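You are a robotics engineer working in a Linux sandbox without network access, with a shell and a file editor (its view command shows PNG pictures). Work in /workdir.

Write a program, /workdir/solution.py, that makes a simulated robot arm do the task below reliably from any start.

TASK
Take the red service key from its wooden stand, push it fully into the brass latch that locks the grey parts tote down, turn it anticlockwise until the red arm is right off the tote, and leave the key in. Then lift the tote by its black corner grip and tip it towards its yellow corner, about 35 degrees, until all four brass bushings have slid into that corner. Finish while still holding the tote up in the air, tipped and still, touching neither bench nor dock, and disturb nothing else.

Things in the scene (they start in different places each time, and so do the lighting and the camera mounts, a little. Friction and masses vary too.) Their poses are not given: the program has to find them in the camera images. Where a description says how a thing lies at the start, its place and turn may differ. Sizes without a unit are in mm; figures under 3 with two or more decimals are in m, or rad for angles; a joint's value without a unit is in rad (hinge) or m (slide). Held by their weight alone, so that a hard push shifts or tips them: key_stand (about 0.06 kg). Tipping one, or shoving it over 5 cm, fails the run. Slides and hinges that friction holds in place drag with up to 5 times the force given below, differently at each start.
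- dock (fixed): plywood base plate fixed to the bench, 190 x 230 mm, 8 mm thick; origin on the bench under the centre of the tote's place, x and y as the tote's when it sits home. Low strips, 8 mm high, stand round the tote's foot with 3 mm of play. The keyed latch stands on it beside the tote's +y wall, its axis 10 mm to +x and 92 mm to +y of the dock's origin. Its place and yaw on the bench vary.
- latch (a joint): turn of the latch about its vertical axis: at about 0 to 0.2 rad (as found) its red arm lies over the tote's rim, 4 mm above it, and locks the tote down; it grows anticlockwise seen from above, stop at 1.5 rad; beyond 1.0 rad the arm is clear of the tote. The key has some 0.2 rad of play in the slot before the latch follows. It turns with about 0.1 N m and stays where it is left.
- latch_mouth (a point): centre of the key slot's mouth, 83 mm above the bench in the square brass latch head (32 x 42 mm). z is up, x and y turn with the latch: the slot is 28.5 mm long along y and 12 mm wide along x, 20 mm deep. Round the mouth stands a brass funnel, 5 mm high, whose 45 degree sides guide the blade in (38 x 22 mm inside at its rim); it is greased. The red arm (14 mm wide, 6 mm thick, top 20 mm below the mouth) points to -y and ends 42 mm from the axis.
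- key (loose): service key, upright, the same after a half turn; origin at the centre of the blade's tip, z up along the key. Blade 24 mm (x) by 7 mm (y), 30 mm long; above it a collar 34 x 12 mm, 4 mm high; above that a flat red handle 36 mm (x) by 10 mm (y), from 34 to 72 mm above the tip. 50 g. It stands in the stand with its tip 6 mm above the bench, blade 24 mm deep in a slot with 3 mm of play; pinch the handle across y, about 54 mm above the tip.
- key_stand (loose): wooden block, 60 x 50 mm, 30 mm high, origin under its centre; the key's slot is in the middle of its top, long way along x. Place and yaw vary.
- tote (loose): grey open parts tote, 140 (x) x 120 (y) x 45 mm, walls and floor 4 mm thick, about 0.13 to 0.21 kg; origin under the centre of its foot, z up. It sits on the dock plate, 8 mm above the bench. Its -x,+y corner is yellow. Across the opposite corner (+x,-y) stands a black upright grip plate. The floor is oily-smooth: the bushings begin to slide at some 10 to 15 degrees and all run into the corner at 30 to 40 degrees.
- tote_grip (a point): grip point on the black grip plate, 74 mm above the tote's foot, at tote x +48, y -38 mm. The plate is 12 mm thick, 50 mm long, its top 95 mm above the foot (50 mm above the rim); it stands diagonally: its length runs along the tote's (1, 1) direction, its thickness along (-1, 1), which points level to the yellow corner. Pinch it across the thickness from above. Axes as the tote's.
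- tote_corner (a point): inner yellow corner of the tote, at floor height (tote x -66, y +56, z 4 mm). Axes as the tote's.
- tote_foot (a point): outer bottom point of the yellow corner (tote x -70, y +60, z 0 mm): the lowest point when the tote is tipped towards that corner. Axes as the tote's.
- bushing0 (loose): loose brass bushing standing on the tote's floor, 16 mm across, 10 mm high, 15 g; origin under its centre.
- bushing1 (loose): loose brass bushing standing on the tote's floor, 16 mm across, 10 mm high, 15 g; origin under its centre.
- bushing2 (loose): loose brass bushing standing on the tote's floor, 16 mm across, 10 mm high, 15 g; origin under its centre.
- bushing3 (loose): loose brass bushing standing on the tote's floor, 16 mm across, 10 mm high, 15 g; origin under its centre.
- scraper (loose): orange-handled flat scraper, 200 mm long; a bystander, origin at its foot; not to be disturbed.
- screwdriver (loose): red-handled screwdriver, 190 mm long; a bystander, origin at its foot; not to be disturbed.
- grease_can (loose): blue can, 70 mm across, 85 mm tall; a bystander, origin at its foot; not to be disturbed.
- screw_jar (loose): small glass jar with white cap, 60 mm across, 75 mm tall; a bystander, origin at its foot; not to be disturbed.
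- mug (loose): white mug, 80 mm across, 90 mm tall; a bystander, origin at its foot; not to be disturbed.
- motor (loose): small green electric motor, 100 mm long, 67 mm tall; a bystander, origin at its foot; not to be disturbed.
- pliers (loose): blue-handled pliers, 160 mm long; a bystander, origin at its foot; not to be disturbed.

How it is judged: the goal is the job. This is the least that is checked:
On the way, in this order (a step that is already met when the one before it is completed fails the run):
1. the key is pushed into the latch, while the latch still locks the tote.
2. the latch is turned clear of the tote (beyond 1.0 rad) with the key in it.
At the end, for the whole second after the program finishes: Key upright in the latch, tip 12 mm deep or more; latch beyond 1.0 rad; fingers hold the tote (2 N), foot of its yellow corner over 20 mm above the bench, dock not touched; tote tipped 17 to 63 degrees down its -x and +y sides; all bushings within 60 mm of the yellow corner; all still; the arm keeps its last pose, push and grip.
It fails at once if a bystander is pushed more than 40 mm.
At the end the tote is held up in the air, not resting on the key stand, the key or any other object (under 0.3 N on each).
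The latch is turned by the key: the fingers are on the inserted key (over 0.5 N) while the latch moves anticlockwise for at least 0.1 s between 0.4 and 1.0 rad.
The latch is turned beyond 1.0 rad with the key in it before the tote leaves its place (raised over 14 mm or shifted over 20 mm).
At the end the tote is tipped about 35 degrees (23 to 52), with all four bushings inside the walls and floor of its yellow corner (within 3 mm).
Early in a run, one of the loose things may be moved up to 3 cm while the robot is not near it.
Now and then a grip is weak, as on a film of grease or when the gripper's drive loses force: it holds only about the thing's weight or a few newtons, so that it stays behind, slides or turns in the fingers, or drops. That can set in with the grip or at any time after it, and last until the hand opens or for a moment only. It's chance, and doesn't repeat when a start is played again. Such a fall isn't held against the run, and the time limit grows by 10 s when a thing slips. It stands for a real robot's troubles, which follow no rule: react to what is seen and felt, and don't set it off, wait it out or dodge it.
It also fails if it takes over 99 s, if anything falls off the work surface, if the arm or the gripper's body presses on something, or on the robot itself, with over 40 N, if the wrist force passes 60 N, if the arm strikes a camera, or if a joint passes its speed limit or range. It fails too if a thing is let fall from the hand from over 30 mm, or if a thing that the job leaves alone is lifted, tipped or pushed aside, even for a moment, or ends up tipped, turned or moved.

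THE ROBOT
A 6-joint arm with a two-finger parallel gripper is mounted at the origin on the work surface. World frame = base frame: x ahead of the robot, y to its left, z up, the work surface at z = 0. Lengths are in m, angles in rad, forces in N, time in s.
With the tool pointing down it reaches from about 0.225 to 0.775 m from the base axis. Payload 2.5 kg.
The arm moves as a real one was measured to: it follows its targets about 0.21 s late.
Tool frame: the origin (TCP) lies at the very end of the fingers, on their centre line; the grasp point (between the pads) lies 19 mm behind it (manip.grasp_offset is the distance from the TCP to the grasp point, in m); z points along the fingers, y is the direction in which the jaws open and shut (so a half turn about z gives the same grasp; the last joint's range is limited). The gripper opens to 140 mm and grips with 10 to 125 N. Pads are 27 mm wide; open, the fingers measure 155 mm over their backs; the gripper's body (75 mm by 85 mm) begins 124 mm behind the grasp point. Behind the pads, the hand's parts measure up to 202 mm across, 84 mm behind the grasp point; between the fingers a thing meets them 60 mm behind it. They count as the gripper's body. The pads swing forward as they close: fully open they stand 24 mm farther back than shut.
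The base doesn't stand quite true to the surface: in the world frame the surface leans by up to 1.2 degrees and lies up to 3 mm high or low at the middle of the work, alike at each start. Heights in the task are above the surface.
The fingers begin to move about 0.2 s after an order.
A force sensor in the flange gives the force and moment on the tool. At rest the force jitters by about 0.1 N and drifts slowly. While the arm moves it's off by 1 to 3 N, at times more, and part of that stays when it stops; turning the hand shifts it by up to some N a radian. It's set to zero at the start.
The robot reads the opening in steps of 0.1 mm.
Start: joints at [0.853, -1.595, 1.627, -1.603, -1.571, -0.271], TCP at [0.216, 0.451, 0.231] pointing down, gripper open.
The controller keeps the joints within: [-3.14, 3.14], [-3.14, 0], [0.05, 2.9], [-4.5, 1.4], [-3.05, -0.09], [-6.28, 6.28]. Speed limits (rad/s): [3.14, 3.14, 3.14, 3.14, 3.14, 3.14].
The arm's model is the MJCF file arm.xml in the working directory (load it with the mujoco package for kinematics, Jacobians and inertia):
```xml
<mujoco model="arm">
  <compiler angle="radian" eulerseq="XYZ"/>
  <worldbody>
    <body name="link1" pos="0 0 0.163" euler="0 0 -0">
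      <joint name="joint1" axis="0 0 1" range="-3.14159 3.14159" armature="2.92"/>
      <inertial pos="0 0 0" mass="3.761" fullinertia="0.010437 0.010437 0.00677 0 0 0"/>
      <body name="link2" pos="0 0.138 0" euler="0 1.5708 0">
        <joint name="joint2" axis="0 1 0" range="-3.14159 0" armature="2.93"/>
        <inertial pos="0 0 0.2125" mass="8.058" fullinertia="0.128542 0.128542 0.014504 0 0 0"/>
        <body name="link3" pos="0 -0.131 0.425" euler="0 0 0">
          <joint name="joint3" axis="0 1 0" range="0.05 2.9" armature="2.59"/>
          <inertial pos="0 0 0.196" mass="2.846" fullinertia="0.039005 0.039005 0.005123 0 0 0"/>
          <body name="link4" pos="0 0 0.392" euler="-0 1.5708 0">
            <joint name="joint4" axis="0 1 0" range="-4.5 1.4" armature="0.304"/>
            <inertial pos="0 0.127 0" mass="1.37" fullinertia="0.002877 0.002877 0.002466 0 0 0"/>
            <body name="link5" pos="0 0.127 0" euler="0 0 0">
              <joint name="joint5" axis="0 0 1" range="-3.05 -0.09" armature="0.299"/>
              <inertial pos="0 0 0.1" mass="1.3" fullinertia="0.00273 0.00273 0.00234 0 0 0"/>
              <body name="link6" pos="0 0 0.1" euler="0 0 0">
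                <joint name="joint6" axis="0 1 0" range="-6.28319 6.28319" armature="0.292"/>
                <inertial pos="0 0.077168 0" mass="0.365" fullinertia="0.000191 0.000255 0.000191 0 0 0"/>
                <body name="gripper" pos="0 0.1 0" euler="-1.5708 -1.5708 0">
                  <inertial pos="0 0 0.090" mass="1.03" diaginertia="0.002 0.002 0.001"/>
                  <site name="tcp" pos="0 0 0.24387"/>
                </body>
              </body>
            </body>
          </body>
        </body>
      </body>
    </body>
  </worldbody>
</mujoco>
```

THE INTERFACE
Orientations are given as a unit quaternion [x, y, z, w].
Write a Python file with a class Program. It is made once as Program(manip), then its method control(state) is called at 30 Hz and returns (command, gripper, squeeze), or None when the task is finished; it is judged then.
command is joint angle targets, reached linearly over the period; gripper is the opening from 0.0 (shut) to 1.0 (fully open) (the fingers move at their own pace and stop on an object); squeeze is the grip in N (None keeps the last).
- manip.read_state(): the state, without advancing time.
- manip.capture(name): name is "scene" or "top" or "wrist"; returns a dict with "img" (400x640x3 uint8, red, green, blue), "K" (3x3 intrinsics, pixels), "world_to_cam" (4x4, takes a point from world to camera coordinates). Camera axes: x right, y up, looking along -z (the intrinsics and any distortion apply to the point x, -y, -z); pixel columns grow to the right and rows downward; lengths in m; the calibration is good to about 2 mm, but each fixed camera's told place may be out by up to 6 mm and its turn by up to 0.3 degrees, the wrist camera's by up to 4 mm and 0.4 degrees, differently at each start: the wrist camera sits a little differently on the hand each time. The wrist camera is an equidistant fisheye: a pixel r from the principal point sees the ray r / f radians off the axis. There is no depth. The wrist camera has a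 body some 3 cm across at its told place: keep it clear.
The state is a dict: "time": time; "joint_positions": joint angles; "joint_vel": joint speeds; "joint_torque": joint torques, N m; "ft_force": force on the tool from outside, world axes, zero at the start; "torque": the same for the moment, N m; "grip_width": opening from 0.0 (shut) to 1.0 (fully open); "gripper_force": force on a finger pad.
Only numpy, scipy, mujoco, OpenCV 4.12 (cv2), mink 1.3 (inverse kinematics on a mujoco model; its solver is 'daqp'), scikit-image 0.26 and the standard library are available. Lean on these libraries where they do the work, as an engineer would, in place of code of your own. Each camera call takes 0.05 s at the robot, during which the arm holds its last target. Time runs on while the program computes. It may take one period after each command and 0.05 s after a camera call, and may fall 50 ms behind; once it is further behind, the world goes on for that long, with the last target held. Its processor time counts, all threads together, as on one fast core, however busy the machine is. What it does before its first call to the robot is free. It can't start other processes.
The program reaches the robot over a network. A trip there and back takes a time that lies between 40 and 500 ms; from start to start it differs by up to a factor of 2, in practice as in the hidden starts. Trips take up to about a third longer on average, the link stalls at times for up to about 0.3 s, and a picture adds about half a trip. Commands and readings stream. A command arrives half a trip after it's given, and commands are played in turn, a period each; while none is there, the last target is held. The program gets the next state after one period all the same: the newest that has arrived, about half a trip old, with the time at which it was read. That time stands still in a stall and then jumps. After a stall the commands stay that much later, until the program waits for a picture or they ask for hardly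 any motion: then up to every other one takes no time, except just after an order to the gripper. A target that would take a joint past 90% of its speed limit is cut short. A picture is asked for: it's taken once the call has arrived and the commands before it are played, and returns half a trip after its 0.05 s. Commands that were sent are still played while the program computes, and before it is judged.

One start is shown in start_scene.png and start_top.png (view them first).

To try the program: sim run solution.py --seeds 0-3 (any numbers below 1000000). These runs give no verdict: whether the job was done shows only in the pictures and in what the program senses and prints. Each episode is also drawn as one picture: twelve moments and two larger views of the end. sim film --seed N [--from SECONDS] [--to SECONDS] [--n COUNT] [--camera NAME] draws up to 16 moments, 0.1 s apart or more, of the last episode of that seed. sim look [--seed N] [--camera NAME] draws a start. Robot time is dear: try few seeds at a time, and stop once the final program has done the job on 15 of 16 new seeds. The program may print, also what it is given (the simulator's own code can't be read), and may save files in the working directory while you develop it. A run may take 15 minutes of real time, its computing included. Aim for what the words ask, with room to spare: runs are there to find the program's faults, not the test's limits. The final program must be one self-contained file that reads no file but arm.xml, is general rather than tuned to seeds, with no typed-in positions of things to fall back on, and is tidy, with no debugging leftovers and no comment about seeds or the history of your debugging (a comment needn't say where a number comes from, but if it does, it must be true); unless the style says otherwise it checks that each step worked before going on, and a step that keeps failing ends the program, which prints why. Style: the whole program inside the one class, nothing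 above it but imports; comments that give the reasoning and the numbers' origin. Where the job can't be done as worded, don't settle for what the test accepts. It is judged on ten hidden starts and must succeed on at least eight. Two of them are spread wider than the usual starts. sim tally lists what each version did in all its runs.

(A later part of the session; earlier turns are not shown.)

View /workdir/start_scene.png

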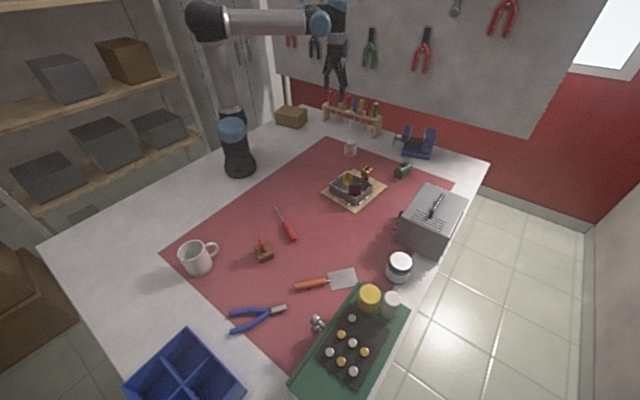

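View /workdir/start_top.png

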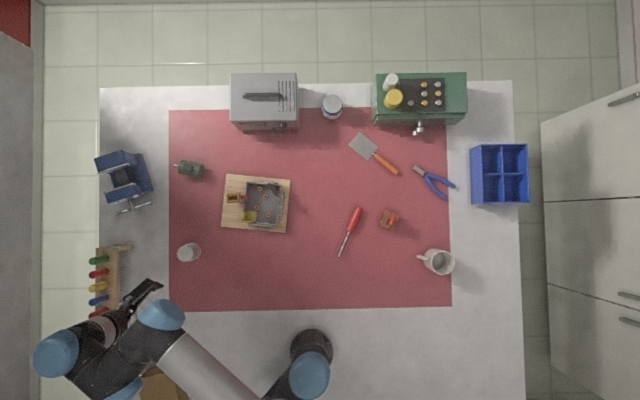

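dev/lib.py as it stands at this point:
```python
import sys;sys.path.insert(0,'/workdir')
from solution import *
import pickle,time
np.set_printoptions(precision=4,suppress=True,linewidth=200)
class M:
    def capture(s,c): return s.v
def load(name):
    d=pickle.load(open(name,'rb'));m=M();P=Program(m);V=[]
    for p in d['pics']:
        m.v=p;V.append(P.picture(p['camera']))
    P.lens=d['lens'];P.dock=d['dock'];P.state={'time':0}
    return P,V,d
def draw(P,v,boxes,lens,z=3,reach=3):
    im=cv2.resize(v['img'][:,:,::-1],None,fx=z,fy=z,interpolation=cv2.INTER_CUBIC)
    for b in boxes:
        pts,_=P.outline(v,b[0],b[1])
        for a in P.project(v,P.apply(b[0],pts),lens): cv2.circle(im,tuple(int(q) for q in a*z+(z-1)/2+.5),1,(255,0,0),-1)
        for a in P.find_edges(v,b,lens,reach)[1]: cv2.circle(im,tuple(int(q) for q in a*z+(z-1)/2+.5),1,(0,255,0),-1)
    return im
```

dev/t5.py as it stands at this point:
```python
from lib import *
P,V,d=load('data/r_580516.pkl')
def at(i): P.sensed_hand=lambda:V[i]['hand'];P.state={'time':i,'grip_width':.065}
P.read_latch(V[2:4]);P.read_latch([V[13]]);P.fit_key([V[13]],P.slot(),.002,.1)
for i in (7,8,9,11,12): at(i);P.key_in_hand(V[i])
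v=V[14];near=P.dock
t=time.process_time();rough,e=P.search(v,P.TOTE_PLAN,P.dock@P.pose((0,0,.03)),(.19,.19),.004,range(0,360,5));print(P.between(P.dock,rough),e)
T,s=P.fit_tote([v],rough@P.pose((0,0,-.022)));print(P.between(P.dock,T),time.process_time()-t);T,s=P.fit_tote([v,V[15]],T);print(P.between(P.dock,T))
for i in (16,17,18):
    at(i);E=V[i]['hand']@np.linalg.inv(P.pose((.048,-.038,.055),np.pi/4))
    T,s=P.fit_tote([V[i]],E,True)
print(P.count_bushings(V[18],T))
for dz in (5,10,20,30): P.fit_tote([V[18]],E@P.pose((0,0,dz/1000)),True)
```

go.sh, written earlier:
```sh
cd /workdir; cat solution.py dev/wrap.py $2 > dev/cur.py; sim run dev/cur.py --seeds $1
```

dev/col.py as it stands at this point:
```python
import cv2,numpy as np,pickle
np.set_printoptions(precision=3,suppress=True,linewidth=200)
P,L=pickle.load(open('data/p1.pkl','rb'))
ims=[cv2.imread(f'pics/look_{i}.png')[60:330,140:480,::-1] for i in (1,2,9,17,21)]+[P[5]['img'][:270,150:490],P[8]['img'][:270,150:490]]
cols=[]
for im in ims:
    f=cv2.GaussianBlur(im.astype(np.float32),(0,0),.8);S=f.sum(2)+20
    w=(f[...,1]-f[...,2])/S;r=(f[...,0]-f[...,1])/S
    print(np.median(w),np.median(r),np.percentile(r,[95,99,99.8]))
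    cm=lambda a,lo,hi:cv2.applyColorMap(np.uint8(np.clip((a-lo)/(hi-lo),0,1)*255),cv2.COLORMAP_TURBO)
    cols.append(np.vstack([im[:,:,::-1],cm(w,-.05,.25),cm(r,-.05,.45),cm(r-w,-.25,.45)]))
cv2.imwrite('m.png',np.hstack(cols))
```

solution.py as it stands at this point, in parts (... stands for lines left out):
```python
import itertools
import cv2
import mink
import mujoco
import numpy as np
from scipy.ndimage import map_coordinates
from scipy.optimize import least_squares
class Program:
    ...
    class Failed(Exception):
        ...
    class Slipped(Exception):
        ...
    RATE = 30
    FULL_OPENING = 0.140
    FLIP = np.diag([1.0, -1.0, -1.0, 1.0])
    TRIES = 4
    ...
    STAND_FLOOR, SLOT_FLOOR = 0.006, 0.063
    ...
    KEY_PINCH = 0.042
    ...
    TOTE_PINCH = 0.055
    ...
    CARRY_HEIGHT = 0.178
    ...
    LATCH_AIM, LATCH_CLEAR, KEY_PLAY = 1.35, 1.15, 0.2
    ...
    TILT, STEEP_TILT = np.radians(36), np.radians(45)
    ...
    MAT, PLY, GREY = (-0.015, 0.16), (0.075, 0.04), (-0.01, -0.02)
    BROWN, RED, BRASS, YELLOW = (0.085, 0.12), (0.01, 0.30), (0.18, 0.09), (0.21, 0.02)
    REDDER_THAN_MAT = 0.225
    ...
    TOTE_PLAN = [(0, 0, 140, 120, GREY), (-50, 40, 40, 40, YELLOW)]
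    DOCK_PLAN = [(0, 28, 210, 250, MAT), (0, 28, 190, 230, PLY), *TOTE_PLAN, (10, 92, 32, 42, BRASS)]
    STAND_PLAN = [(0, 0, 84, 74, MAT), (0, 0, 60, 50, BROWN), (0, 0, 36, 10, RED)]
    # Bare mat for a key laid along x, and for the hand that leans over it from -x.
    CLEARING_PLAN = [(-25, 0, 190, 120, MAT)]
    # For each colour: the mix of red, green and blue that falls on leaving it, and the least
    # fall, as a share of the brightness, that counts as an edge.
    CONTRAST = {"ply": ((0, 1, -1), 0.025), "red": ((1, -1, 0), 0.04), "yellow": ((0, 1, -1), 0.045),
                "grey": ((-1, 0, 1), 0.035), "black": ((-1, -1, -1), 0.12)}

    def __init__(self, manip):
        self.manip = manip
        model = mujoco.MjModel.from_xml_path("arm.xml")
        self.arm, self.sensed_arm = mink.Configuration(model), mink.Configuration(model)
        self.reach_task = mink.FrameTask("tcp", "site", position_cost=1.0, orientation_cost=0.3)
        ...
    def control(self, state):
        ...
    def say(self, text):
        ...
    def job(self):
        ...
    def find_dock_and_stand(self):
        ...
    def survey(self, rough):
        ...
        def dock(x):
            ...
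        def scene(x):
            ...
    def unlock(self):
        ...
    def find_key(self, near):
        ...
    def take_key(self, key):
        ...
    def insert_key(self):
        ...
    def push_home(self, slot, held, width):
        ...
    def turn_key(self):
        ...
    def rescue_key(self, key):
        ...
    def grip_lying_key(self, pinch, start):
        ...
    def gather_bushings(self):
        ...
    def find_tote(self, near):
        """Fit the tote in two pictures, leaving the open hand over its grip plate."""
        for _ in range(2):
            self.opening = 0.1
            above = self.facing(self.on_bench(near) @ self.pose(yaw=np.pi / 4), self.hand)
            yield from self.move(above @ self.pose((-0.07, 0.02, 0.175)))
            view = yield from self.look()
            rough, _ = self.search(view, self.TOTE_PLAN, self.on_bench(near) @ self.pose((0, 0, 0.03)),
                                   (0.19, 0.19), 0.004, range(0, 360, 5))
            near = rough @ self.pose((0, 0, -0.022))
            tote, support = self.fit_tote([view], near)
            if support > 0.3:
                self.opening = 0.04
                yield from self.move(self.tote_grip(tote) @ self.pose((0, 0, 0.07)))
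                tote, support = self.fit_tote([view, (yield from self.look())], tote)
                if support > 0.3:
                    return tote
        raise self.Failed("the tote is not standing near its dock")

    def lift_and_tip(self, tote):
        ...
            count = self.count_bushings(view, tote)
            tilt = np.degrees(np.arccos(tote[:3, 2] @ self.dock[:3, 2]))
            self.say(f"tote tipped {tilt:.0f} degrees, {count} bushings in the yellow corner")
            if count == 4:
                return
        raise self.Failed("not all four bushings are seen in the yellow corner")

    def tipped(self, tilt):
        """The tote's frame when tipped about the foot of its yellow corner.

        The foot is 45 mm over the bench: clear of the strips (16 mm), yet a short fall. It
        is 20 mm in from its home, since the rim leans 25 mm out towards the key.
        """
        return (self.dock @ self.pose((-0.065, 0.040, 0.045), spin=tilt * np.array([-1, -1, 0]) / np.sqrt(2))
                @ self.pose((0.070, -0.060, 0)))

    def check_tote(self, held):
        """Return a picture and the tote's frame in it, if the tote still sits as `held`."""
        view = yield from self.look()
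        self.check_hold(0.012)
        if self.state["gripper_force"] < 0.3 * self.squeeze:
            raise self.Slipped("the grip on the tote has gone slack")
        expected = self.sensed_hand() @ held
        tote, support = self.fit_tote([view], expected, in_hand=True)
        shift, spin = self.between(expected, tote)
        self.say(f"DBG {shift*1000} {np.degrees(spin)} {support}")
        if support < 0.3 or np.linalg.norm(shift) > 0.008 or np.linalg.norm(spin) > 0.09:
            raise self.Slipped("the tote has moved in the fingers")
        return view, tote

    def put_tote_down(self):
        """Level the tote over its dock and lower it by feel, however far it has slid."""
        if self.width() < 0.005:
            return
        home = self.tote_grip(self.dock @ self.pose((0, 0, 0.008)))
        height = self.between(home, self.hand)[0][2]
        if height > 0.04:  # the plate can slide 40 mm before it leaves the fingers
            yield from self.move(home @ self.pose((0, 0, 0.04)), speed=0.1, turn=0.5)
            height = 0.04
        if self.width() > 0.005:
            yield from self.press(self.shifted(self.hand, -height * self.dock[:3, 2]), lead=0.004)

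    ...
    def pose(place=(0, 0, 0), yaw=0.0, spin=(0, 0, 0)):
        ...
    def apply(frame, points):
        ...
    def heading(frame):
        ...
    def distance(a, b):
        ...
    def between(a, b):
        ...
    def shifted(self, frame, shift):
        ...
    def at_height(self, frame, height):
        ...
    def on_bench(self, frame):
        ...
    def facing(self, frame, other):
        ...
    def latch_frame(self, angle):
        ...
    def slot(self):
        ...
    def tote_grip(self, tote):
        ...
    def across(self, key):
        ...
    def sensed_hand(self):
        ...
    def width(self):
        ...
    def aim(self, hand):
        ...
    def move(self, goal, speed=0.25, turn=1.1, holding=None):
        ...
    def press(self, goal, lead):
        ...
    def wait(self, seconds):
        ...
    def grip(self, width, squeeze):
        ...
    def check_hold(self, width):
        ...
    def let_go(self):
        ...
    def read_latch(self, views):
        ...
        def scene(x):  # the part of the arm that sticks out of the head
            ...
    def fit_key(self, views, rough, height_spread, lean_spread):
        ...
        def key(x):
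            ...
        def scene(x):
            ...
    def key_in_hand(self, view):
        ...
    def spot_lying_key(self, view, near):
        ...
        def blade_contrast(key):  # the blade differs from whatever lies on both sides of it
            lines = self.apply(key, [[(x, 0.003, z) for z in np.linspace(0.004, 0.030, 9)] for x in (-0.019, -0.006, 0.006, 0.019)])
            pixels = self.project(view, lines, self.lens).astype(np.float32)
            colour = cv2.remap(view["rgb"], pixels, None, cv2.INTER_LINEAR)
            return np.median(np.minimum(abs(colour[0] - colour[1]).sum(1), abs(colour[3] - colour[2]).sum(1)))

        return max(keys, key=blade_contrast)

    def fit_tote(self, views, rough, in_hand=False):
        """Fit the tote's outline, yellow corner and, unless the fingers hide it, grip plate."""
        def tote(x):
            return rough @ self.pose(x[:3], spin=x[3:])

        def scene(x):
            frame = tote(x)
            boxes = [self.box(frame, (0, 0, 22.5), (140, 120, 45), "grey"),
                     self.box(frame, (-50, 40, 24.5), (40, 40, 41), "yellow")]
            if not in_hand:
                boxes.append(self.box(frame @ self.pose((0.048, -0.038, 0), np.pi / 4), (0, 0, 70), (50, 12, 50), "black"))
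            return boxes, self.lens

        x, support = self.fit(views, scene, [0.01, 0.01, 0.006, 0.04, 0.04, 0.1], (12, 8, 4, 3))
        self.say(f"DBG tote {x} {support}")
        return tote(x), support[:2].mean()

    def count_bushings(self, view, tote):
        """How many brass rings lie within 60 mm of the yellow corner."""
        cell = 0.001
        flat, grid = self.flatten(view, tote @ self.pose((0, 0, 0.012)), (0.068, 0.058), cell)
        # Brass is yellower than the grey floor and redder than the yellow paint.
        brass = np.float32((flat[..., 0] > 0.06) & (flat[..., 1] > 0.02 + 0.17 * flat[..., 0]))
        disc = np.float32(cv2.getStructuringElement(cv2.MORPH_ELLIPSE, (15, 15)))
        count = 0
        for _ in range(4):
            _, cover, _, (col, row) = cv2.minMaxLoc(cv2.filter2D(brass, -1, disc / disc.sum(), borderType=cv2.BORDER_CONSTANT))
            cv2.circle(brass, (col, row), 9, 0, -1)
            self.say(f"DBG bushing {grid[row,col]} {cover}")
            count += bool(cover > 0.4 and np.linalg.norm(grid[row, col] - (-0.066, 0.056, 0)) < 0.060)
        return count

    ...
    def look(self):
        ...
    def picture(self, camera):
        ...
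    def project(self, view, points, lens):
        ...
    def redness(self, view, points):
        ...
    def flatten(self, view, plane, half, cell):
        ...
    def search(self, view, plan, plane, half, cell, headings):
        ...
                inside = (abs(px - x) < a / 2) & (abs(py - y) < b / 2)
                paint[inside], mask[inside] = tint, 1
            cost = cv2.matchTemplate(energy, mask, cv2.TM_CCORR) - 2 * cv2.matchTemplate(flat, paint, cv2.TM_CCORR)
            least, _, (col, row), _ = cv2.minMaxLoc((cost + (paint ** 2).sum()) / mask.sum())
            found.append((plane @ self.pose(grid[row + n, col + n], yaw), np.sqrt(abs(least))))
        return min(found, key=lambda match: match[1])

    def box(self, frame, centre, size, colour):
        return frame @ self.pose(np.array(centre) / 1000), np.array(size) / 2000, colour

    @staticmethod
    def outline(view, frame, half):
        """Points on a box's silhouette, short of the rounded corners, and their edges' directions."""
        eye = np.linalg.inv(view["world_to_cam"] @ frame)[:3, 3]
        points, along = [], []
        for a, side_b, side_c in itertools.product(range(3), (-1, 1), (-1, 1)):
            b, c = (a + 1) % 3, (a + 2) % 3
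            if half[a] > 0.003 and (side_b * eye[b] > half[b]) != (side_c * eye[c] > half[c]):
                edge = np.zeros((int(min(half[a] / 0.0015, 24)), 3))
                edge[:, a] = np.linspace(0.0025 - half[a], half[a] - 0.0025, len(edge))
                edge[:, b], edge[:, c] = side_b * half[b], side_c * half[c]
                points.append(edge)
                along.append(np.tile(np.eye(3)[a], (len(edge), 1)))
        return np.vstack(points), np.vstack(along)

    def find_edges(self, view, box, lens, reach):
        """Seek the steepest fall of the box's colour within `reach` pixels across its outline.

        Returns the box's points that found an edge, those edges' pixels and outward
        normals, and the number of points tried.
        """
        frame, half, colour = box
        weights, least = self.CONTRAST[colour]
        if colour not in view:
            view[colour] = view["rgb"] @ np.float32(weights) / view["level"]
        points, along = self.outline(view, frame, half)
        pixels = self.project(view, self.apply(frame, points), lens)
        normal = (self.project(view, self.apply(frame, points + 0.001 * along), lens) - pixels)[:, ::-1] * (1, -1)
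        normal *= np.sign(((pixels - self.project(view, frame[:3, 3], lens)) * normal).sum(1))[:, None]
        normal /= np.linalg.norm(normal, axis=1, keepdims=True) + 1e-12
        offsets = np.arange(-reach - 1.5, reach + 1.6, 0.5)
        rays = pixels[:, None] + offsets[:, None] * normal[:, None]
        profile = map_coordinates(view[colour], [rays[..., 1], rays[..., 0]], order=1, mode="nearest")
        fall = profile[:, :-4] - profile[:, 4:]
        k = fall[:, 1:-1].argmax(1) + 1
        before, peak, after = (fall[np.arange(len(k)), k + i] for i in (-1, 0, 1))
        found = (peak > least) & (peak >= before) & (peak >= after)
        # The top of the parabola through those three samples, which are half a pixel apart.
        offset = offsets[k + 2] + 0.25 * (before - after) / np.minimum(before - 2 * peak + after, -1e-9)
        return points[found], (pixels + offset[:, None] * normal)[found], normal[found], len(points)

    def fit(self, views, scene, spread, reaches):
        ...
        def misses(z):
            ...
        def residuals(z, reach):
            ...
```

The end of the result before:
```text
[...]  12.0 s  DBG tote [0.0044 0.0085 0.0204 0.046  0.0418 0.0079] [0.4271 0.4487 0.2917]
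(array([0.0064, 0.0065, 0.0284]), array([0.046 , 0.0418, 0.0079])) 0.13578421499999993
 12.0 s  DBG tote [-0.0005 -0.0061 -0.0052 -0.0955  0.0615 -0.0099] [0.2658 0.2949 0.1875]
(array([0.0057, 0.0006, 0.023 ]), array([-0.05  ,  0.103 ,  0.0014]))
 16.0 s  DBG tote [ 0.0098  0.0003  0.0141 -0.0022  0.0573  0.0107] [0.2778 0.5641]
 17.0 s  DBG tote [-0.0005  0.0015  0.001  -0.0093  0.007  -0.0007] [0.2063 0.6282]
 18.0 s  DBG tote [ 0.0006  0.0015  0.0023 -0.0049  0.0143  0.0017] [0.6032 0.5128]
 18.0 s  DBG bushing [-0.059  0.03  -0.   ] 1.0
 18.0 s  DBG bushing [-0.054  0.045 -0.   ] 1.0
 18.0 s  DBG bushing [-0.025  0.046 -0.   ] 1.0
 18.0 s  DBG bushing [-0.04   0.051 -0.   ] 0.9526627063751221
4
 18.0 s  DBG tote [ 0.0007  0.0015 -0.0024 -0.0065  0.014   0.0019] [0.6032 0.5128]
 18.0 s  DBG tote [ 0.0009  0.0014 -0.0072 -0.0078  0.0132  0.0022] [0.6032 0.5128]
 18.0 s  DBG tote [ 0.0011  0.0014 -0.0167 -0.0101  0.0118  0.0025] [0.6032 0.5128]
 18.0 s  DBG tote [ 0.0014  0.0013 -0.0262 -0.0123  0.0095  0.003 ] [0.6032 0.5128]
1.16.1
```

```bash
cd /workdir; cat > dev/t6.py <<'E'
from lib import *
P,V,d=load('data/r_580516.pkl')
ims=[];ch=[]
for i in (14,15,17,18):
    frame=P.dock@P.pose((0,0,.008)) if i<16 else V[i]['hand']@np.linalg.inv(P.pose((.048,-.038,.055),np.pi/4))
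    B=[P.box(frame, (0, 0, 22.5), (140, 120, 45), "grey"),P.box(frame, (-50, 40, 24.5), (40, 40, 41), "yellow"),P.box(frame @ P.pose((0.048, -0.038, 0), np.pi / 4), (0, 0, 70), (50, 12, 50), "black")]
    ims.append(draw(P,V[i],B,P.lens,reach=8)[210:870,330:1050]);
    ch.append(cv2.applyColorMap(cv2.resize(np.uint8(np.clip(V[i]['grey']*800+200,0,255)),None,fx=3,fy=3),cv2.COLORMAP_TURBO)[210:870,330:1050])
cv2.imwrite('m.png',np.vstack([np.hstack(ims),np.hstack(ch)]))
E
python dev/t6.py
```

View /workdir/m.png

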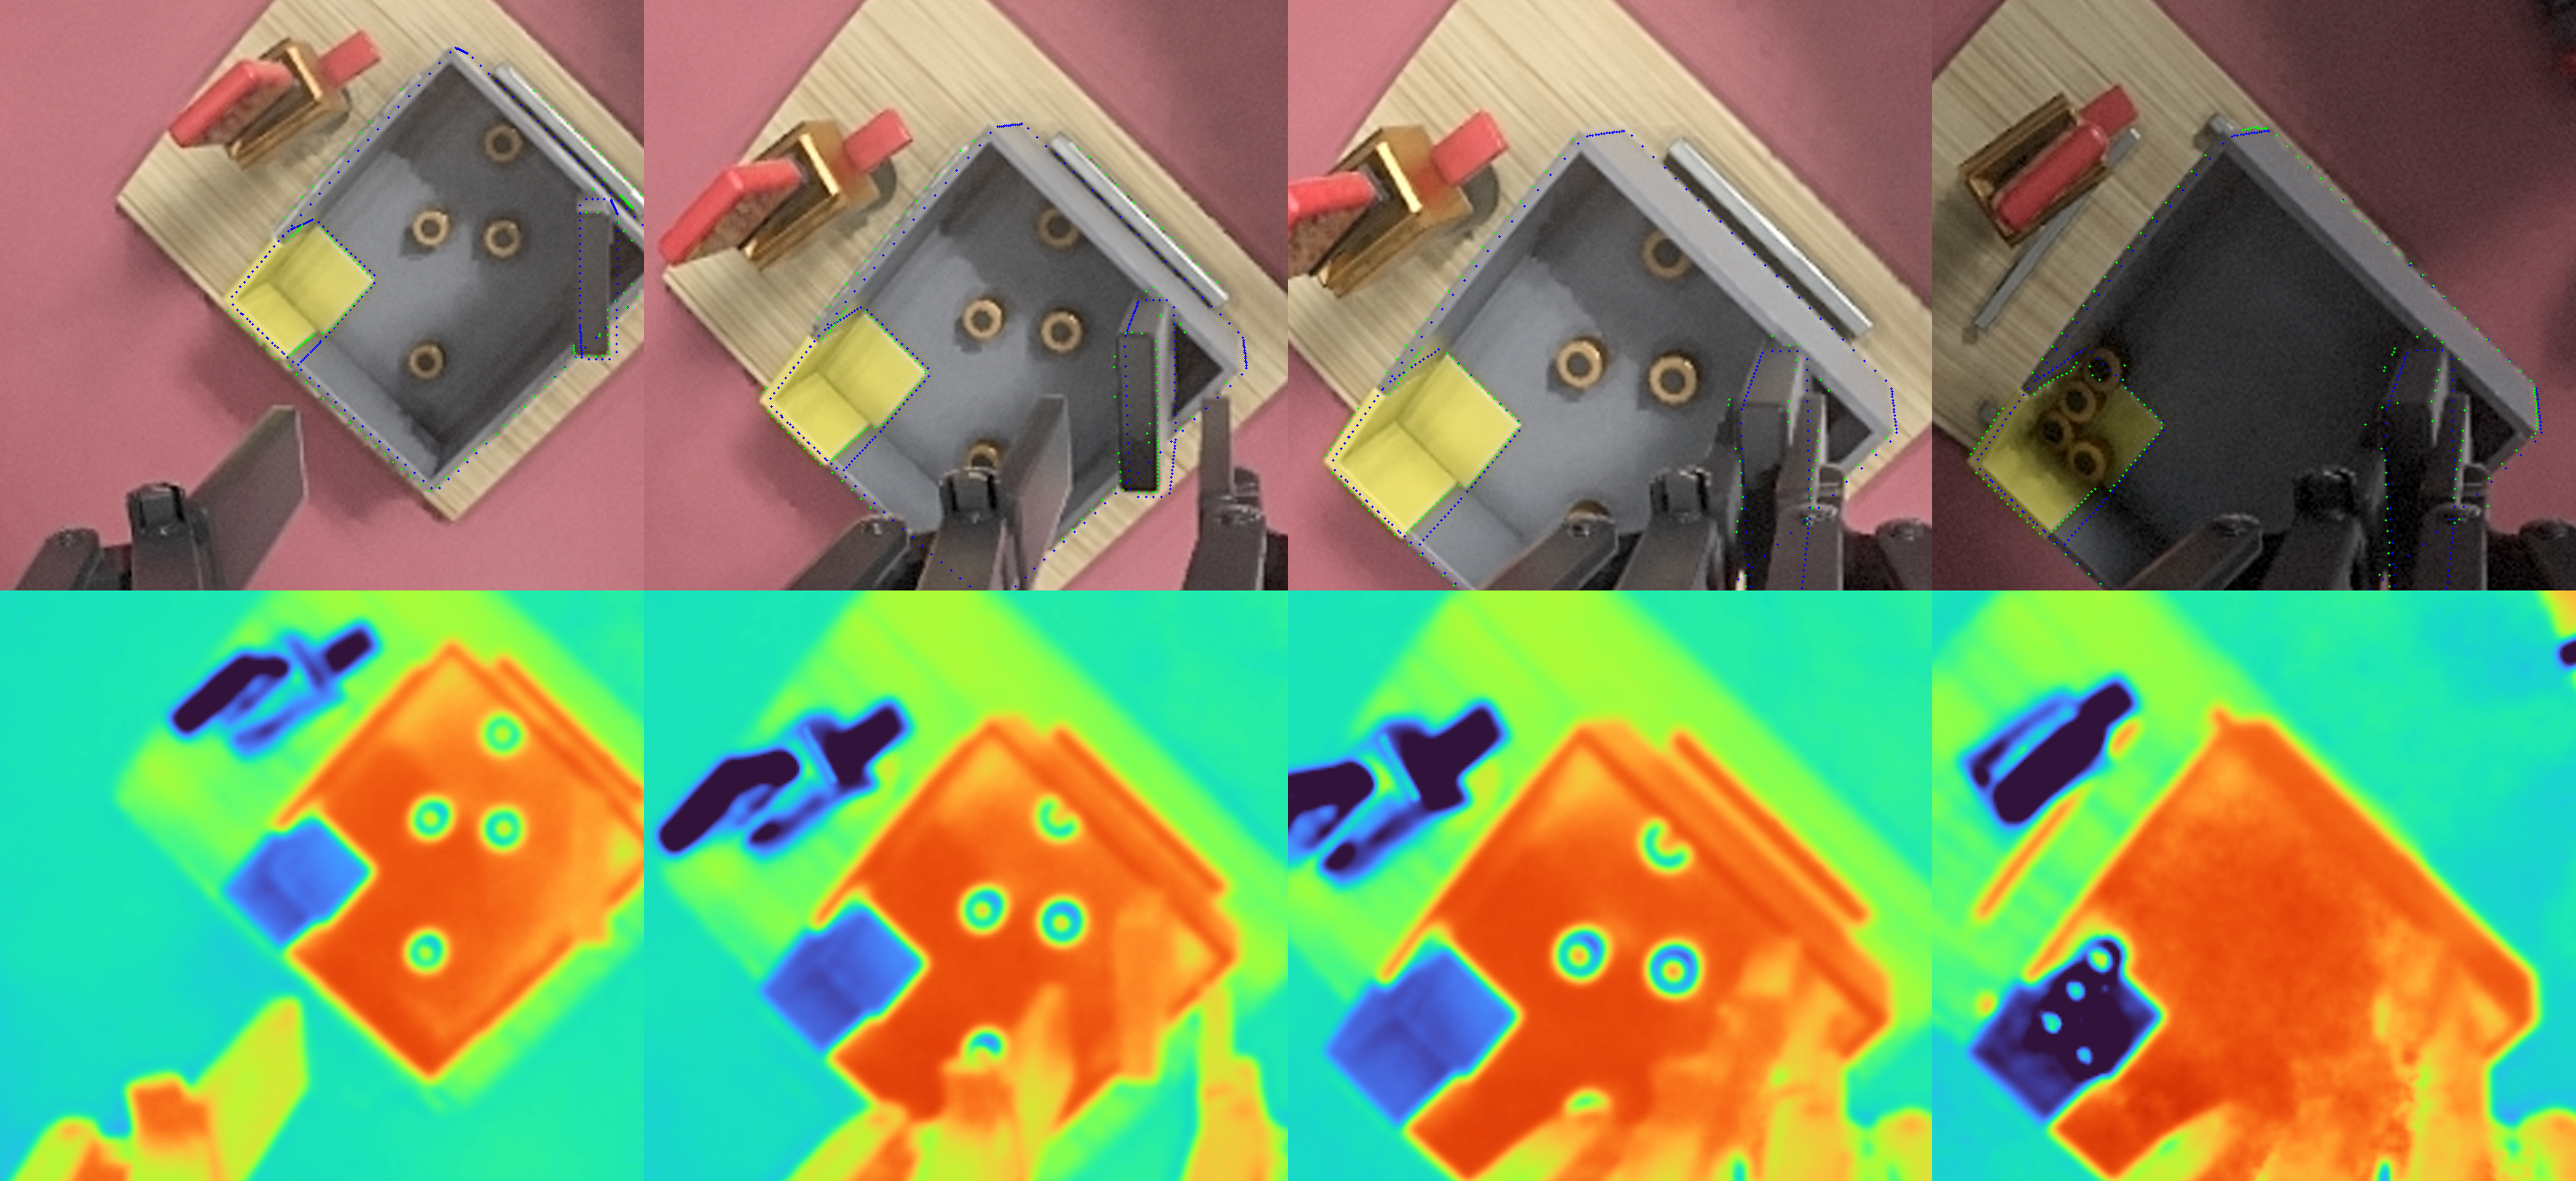

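```bash
cd /workdir; python - <<'E'
s=open('solution.py').read()
a=s.index('    def fit_tote(');b=s.index('    def count_bushings(')
s=s[:a]+'''    def fit_tote(self, views, rough, in_hand=False):
        """Fit the yellow paint, the rim's inner edge and, unless the fingers hide it, the grip plate.

        The outer edge is no use: the dock's strips beside it are just as grey.
        """
        def tote(x):
            return rough @ self.pose(x[:3], spin=x[3:])

        def scene(x):
            frame = tote(x)
            plate = frame @ self.pose((0.048, -0.038, 0), np.pi / 4)
            parts = [self.lines(frame, (-50, 40, 20), self.YELLOW_BORDER, "yellow"),
                     self.box(frame, (0, 0, 45), (132, 112, 0), "dark")]
            return parts + ([] if in_hand else [self.box(plate, (0, 0, 70), (50, 12, 50), "dark")]), self.lens

        x, support = self.fit(views, scene, [0.01, 0.01, 0.004, 0.03, 0.03, 0.08], (12, 8, 4, 3))
        self.say(f"DBG tote {x} {support}")
        return tote(x), support[:2].mean()

'''+s[b:]
a=s.index('    def box(');b=s.index('    def find_edges(')
s=s[:a]+'''    def box(self, frame, centre, size, colour):
        """A part whose outline is a box's silhouette."""
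        return frame @ self.pose(np.array(centre) / 1000), np.array(size) / 2000, colour

    def lines(self, frame, centre, ends, colour):
        """A part whose outline is the given lines, with its colour on the side of `centre`."""
        return frame @ self.pose(np.array(centre) / 1000), (np.array(ends) - centre) / 1000, colour

    @staticmethod
    def outline(view, frame, shape):
        """Points on a part's outline, short of the rounded corners, and their edges' directions."""
        edges = shape
        if shape.ndim == 1:  # a box: the edges between a face that is seen and one that is not
            eye = np.linalg.inv(view["world_to_cam"] @ frame)[:3, 3]
            edges = []
            for p, q in itertools.combinations(np.array(list(itertools.product((-1, 1), repeat=3))), 2):
                if (p == q).sum() == 2 and (p * eye > shape)[p == q].sum() == 1:
                    edges.append((p * shape, q * shape))
        points, along = [], []
        for p, q in edges:
            length = np.linalg.norm(q - p)
            if length > 0.006:
                steps = np.linspace(0.0025, length - 0.0025, int(min(length / 0.003, 24)))
                points.append(p + np.outer(steps, q - p) / length)
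                along.append(np.tile((q - p) / length, (len(steps), 1)))
        return np.vstack(points), np.vstack(along)

'''+s[b:]
s=s.replace('''"yellow": ((0, 1, -1), 0.045),
                "grey": ((-1, 0, 1), 0.035), "black": ((-1, -1, -1), 0.12)}''','''
                "yellow": ((0, 1, -1), 0.045), "dark": ((-1, -1, -1), 0.07)}
    # Borders of the tote's yellow paint, measured in wrist pictures: floor, rim, walls.
    YELLOW_BORDER = [((-66, 20, 4), (-30, 20, 4)), ((-30, 20, 4), (-30, 56, 4)),
                     ((-70, 25, 45), (-70, 60, 45)), ((-70, 60, 45), (-35, 60, 45)),
                     ((-66, 25, 4), (-66, 25, 45)), ((-35, 56, 4), (-35, 56, 45))]''').replace('0.04), \n','0.04),\n')
s=s.replace("frame, half, colour = box","frame, shape, colour = box").replace("self.outline(view, frame, half)","self.outline(view, frame, shape)")
open('solution.py','w').write(s)
E
python dev/t5.py | tail -20
cat > dev/t7.py <<'E'
from lib import *
P,V,d=load('data/r_580516.pkl')
p1,_=pickle.load(open('data/p1.pkl','rb'));V0=[]
for p in p1:
    P.manip.v=p;V0.append(P.picture('wrist'))
for W,T,lens in (([V[i] for i in (2,3,9,11,13,14,15)],P.dock@P.pose((0,0,.008)),P.lens),([V0[i] for i in(0,1,3,4,5,9)],P.pose((.5253,.0234,.006),-.341),np.r_[.00186,-.00158,-.0004,np.radians([-.166,.233,.47]),0])):
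    def scene(x):
        f=T@P.pose(x[:3],spin=x[3:6]);a,b,c,e=x[6:10]+[-30,20,-35,25]
        Y=[((-66,b,4),(a,b,4)),((a,b,4),(a,56,4)),((-70,e,45),(-70,60,45)),((-70,60,45),(c,60,45)),((-66,e,4),(-66,e,45)),((c,56,4),(c,56,45))]
        return [P.box(f,(0,0,45),(132,112,0),'dark'),P.box(f@P.pose((.048,-.038,0),np.pi/4),(0,0,70),(50,12,50),'dark')]+[P.lines(f,(-50,40,20),Y[2:4],'yellow')],lens
    x,s=P.fit(W,scene,[.003]*3+[.01]*3+[1]*4,(4,3,3));print(x,s);f=T@P.pose(x[:3],spin=x[3:6])
    for k,L in enumerate(P.YELLOW_BORDER):
        sh=[(0,1,0),(1,0,0),(1,0,0),(0,1,0),(0,1,0),(1,0,0)][k]
        part=P.lines(f,(-50,40,20),[L],'yellow');o=[]
        for v in W:
            pts,pix,n,_=P.find_edges(v,part,lens,5)
            if len(pts)<5: continue
            a=P.project(v,P.apply(part[0],pts),lens);g=((P.project(v,P.apply(part[0],pts+np.array(sh)*.001),lens)-a)*n).sum(1)
            o.append(np.median(((pix-a)*n).sum(1)/g))
        print(L,np.round(o,1))
E
python dev/t7.py
```

```text
  9.0 s  DBG in hand 0.003 0.10 1.21
 11.0 s  DBG in hand 0.000 0.04 0.58
 12.0 s  DBG in hand 0.002 0.10 2.57
(array([ 0.002, -0.002,  0.03 ]), array([0., 0., 0.])) 0.04218721428306396
 12.0 s  DBG tote [0.0018 0.003  0.0149 0.0056 0.0763 0.0142] [0.7917 0.6146 0.3333]
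(array([0.0038, 0.001 , 0.0229]), array([0.0056, 0.0763, 0.0142])) 0.14647554200000013
 12.0 s  DBG tote [-0.0018  0.0012 -0.0108  0.0224  0.0241 -0.0061] [0.7431 0.4167 0.25  ]
(array([0.0012, 0.0022, 0.0122]), array([0.0276, 0.1005, 0.0073]))
 16.0 s  DBG tote [ 0.0005  0.0016  0.0024 -0.0079  0.0108  0.0046] [0.8056 0.6458]
 17.0 s  DBG tote [ 0.0007  0.0015  0.0021 -0.0091  0.0079  0.0042] [0.8611 0.6458]
 18.0 s  DBG tote [-0.0012  0.0022  0.0008 -0.0335 -0.0049  0.0177] [0.8889 0.4792]
 18.0 s  DBG bushing [-0.059  0.03  -0.   ] 1.0
 18.0 s  DBG bushing [-0.054  0.045 -0.   ] 1.0
 18.0 s  DBG bushing [-0.037  0.046 -0.   ] 1.0
 18.0 s  DBG bushing [-0.022  0.047 -0.   ] 0.9644970297813416
4
 18.0 s  DBG tote [-0.0004  0.002  -0.0027 -0.0378 -0.0096  0.0177] [0.875  0.5312]
 18.0 s  DBG tote [ 0.0024  0.0021 -0.005  -0.0292  0.0057  0.0284] [0.875  0.3854]
 18.0 s  DBG tote [ 0.0039  0.0016 -0.0124 -0.0429  0.0106  0.0272] [0.875  0.4688]
 18.0 s  DBG tote [ 0.0082  0.     -0.0028 -0.0161  0.0353  0.0036] [0.3056 0.4479]
[ 0.0002 -0.      0.      0.0067 -0.0015  0.0026  0.      0.      0.      0.    ] [0.6176 0.3611 0.3312]
((-66, 20, 4), (-30, 20, 4)) [ 0.5 -0.6 -1.  -1.3 -0.2  0.6  1.4]
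((-30, 20, 4), (-30, 56, 4)) [ 0.1 -0.5  0.3  0.4 -0.3 -1.3 -1.3]
((-70, 25, 45), (-70, 60, 45)) [-1.5 -2.5 -3.8 -3.3]
((-70, 60, 45), (-35, 60, 45)) [ 2.9 -0. ]
((-66, 25, 4), (-66, 25, 45)) [ -5.8 -10.3  -2.3  -2.3  -0.4  -0.    0.7]
((-35, 56, 4), (-35, 56, 45)) [  0.9   2.2   1.8 -25.8  11.2  16.3]
[ 0.0006  0.001   0.0005  0.0067  0.0114 -0.0007  0.      0.      0.      0.    ] [0.6892 0.544  0.447 ]
((-66, 20, 4), (-30, 20, 4)) [-0.7 -0.6 -0.7 -0.7 -0.2 -0.7]
((-30, 20, 4), (-30, 56, 4)) [0.5 0.5 0.6 0.5 0.2 0.4]
((-70, 25, 45), (-70, 60, 45)) [-0. -2.]
((-70, 60, 45), (-35, 60, 45)) [0.4 0.4 1.2]
((-66, 25, 4), (-66, 25, 45)) [-1.5 -2.2 -2.8 -1.8 -6.1]
((-35, 56, 4), (-35, 56, 45)) [3.8 1.9 2.2 1.6]
```

```bash
cd /workdir; python - <<'E'
s=open('solution.py').read()
a=s.index('    def fit_tote(');b=s.index('    def count_bushings(')
s=s[:a]+'''    def fit_tote(self, views, frame_of, spread, reaches, with_plate=True):
        """Fit frame_of(x) to the yellow paint, the rim's inner edge and the grip plate.

        The rim's outer edge is no use: the dock's strips beside it are just as grey.
        Returns the frame and the share of the paint's border that was found.
        """
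        def scene(x):
            tote = frame_of(x)
            parts = [self.lines(tote, (-50, 40, 20), self.YELLOW_BORDER, "yellow"),
                     self.box(tote, (0, 0, 45), (132, 112, 0), "dark")]
            if with_plate:
                parts.append(self.box(tote @ self.pose((0.048, -0.038, 0), np.pi / 4), (0, 0, 70), (50, 12, 50), "dark"))
            return parts, self.lens

        x, support = self.fit(views, scene, spread, reaches)
        self.say(f"DBG tote {x} {support}")
        return frame_of(x), support[0]

    def tote_at_rest(self, view, near):
        """Find the tote round about `near`, taking it to stand level at the dock's height."""
        rough, _ = self.search(view, self.TOTE_PLAN, self.on_bench(near) @ self.pose((0, 0, 0.03)),
                               (0.19, 0.19), 0.004, range(0, 360, 5))
        return self.fit_tote([view], lambda x: rough @ self.pose((x[0], x[1], -0.022), x[2]), [0.01, 0.01, 0.1], (10, 6, 3))

    def tote_in_hand(self, view, held):
        """The tote's frame in the hand's, starting from `held`.

        Pinched flat, it can only slide and swing in the pads' plane; the little freedom
        across them takes up what is left of the camera's error.
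        """
        hand = self.sensed_hand()
        tote, support = self.fit_tote([view], lambda x: hand @ self.pose(x[:3], spin=(0, x[3], 0)) @ held,
                                      [0.004, 0.0005, 0.008, 0.05], (12, 8, 4, 3), with_plate=False)
        return np.linalg.inv(hand) @ tote, support

'''+s[b:]
a=s.index('            rough, _ = self.search(view, self.TOTE_PLAN, self.on_bench(near) @ self.pose((0, 0, 0.03)),\n                                   (0.19');b=s.index('    def tipped(')
s=s[:a]+'''            near, support = self.tote_at_rest(view, near)
            if support > 0.3:
                self.opening = 0.045
                yield from self.move(self.tote_grip(near) @ self.pose((0, 0, 0.07)))
                # A tote that has fallen may lean on a strip; the second picture allows for that.
                tote, support = self.fit_tote([view, (yield from self.look())], lambda x: near @ self.pose(x[:3], spin=x[3:]),
                                              [0.003, 0.003, 0.002, 0.01, 0.01, 0.03], (4, 3, 3))
                if support > 0.4:
                    return tote
        raise self.Failed("the tote is not standing near its dock")

    def lift_and_tip(self, tote):
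        pinch = self.tote_grip(tote)
        yield from self.move(pinch, speed=0.1)
        yield from self.grip(0.012, 70)
        # Straight up, well out of the 8 mm strips, and see that the tote has come along.
        yield from self.move(self.shifted(pinch, 0.022 * self.dock[:3, 2]), speed=0.05, holding=0.012)
        view, held = yield from self.check_tote(np.linalg.inv(pinch) @ tote, 0.010)
        self.say("tote lifted")
        for tilts in ([self.TILT], [self.STEEP_TILT, self.TILT], [self.STEEP_TILT, self.TILT]):
            for tilt in tilts:
                # Slowly, so that the bushings slide and do not tumble.
                yield from self.move(self.tipped(tilt) @ np.linalg.inv(held), speed=0.06, turn=0.25, holding=0.012)
                yield from self.wait(0.6)
            view, held = yield from self.check_tote(held, 0.006)
            tote = self.sensed_hand() @ held
            count = self.count_bushings(view, tote)
            tilt = np.degrees(np.arccos(tote[:3, 2] @ self.dock[:3, 2]))
            self.say(f"tote tipped {tilt:.0f} degrees, {count} bushings in the yellow corner")
            if count == 4:
                yield from self.check_tote(held, 0.002)  # it must also be still
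                self.say("done")
                return
        raise self.Failed("not all four bushings are seen in the yellow corner")

'''+s[b:]
a=s.index('    def check_tote(');b=s.index('    def put_tote_down(')
s=s[:a]+'''    def check_tote(self, held, allowed):
        """Return a picture and how the tote sits in the hand, if within `allowed` of `held`."""
        view = yield from self.look()
        self.check_hold(0.012)
        if self.state["gripper_force"] < 0.3 * self.squeeze:
            raise self.Slipped("the grip on the tote has gone slack")
        now, support = self.tote_in_hand(view, held)
        corners = [(-0.07, 0.06, 0), (0.07, 0.06, 0), (-0.07, -0.06, 0)]
        moved = np.linalg.norm(self.apply(now, corners) - self.apply(held, corners), axis=1).max()
        self.say(f"DBG moved {moved*1000:.1f}")
        if support < 0.45 or moved > allowed:
            raise self.Slipped("the tote has moved in the fingers")
        return view, now

'''+s[b:]
s=s.replace('''((-70, 25, 45), (-70, 60, 45)), ((-70, 60, 45), (-35, 60, 45)),
                     ((-66, 25, 4), (-66, 25, 45)), ((-35, 56, 4), (-35, 56, 45))]''','''((-70, 24, 45), (-70, 60, 45)), ((-70, 60, 45), (-34, 60, 45)),
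                     ((-66, 24, 4), (-66, 24, 45)), ((-34, 56, 4), (-34, 56, 45))]''')
open('solution.py','w').write(s)
E
cat > dev/t5.py <<'E'
from lib import *
P,V,d=load('data/r_580516.pkl')
def at(i): P.sensed_hand=lambda:V[i]['hand'];P.state={'time':i,'grip_width':.065}
T,s=P.tote_at_rest(V[14],P.dock);print(P.between(P.dock,T));T0=T
T,s=P.fit_tote(V[14:16],lambda x:T0@P.pose(x[:3],spin=x[3:]),[0.003, 0.003, 0.002, 0.01, 0.01, 0.03], (4, 3, 3));print(P.between(P.dock,T))
H=np.linalg.inv(P.pose((.048,-.038,.055),np.pi/4))
for i in (16,17,18):
    at(i);P.tote_in_hand(V[i],H)
for dz in (5,10,20,30): P.tote_in_hand(V[18],P.pose((0,0,dz/1000))@H)
for a in (.1,-.1,.2): P.tote_in_hand(V[18],P.pose(spin=(0,a,0))@H)
E
python dev/t5.py; bash dev/go.sh 2-4
```

```text
  0.0 s  DBG tote [-0.0034  0.0037 -0.0002] [0.7703 0.8854 0.3889]
(array([-0.0014,  0.0017,  0.008 ]), array([-0.    ,  0.    , -0.0002]))
  0.0 s  DBG tote [-0.0001 -0.      0.0014 -0.0154  0.0071  0.0008] [0.7905 0.8021 0.3681]
(array([-0.0015,  0.0017,  0.0094]), array([-0.0154,  0.0071,  0.0006]))
 16.0 s  DBG tote [0.0025 0.0002 0.0034 0.0121] [0.7838 0.6562]
 17.0 s  DBG tote [0.0023 0.0003 0.0028 0.01  ] [0.8514 0.6562]
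 18.0 s  DBG tote [ 0.0042 -0.0006  0.0036  0.0591] [0.8649 0.3229]
 18.0 s  DBG tote [ 0.0039 -0.0006 -0.0013  0.0574] [0.8784 0.3333]
 18.0 s  DBG tote [ 0.0021  0.0004 -0.0068  0.0136] [0.8784 0.3854]
 18.0 s  DBG tote [ 0.0031 -0.0007 -0.0161  0.0592] [0.8649 0.3333]
 18.0 s  DBG tote [ 0.002   0.0003 -0.0266  0.0149] [0.8784 0.2917]
 18.0 s  DBG tote [ 0.0046 -0.0005  0.0027 -0.0277] [0.8514 0.3646]
 18.0 s  DBG tote [ 0.0041 -0.0006  0.0038  0.1518] [0.8784 0.2917]
 18.0 s  DBG tote [ 0.0047 -0.0004  0.0026 -0.1226] [0.8514 0.4062]
seed 2: ran (37.08 s, 0.21 s of it while the program computed)
  peaks (forces smoothed over 0.04 s; joint_speed as a share of its limit): {'wrist_N': 18.44, 'joint_speed': 0.58}
  printed:
      8.6 s  DBG latch 0.20211498087483032 [0.8182]
      8.6 s  dock found, latch at 0.20 rad
     11.4 s  DBG key [ 0.0001  0.0011 -0.0004  0.0373 -0.0288  0.0518] [0.9615]
     13.1 s  DBG key [-0.0001 -0.      0.0012 -0.0208  0.0094  0.0105] [0.8462]
     13.1 s  key in the stand, latch at 0.20 rad
     18.5 s  DBG in hand 0.000 0.34 2.00
     21.6 s  DBG in hand 0.005 0.12 2.74
     21.6 s  key's tip -1 mm deep
     23.0 s  DBG in hand 0.005 0.10 2.32
     26.6 s  DBG in hand 0.004 0.16 1.95
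     26.6 s  key's tip 2 mm deep
     28.0 s  DBG in hand -0.003 0.40 1.95
     30.9 s  DBG in hand 0.003 0.14 2.76
     30.9 s  key's tip -3 mm deep
     32.4 s  DBG in hand 0.000 0.32 1.99
     35.7 s  DBG in hand 0.003 0.14 2.68
     35.7 s  key's tip -0 mm deep
     35.7 s  giving up: the key will not go into the slot
    data/r_932263.pkl
seed 3: ran (39.75 s, 0.26 s of it while the program computed)
  peaks (forces smoothed over 0.04 s; joint_speed as a share of its limit): {'wrist_N': 19.59, 'joint_speed': 0.7}
  printed:
      8.7 s  DBG latch 0.08456353044981008 [0.7045]
      8.7 s  dock found, latch at 0.08 rad
     11.6 s  DBG key [ 0.0003  0.0012 -0.0003  0.0514 -0.0195  0.0078] [1.]
     13.6 s  DBG key [-0.0004  0.0001  0.0064 -0.031  -0.0107 -0.0081] [0.9135]
     13.6 s  key in the stand, latch at 0.08 rad
     19.2 s  DBG in hand 0.007 0.16 1.82
     22.9 s  DBG in hand 0.005 0.12 2.37
     22.9 s  key's tip -3 mm deep
     24.3 s  DBG in hand 0.005 0.14 2.37
     27.9 s  DBG in hand 0.004 0.02 2.83
     27.9 s  key's tip -3 mm deep
     29.3 s  DBG in hand 0.005 0.04 2.73
     33.4 s  DBG in hand 0.003 0.12 2.24
     33.4 s  key's tip -1 mm deep
     34.8 s  DBG in hand 0.003 0.12 2.35
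     38.3 s  DBG in hand 0.000 0.18 2.12
     38.3 s  key's tip -6 mm deep
     38.3 s  giving up: the key will not go into the slot
    data/r_759212.pkl
seed 4: ran (42.61 s, 0.26 s of it while the program computed)
  peaks (forces smoothed over 0.04 s; joint_speed as a share of its limit): {'wrist_N': 20.94, 'joint_speed': 0.65}
  printed:
      9.2 s  DBG latch 0.19720229394655514 [0.7955]
      9.2 s  dock found, latch at 0.20 rad
     11.7 s  DBG key [-0.0005  0.0007 -0.0003  0.0004  0.0024 -0.0266] [1.]
     13.5 s  DBG key [ 0.0004 -0.0009 -0.0015  0.0008  0.0106 -0.0162] [0.9038]
     13.5 s  key in the stand, latch at 0.20 rad
     18.8 s  DBG in hand 0.000 0.42 0.95
     22.5 s  DBG in hand 0.008 0.12 2.29
     22.5 s  key's tip 3 mm deep
     24.2 s  DBG in hand 0.000 0.30 0.94
     28.1 s  DBG in hand 0.010 0.16 1.68
     28.1 s  key's tip 9 mm deep
     29.7 s  DBG in hand 0.000 0.26 0.85
     33.8 s  DBG in hand 0.028 -0.24 0.88
     33.8 s  key's tip 20 mm deep
     36.9 s  DBG latch 0.20652143634658585 [0.8182]
     36.9 s  DBG key [0. 0. 0. 0. 0. 0.] [0.]
     41.1 s  giving up: the key is nowhere to be seen
    data/r_763544.pkl
seed 2 drawn, picture: /workdir/pics/film_6_2.png
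seed 3 drawn, picture: /workdir/pics/film_6_3.png
seed 4 drawn, picture: /workdir/pics/film_6_4.png
3 run
```

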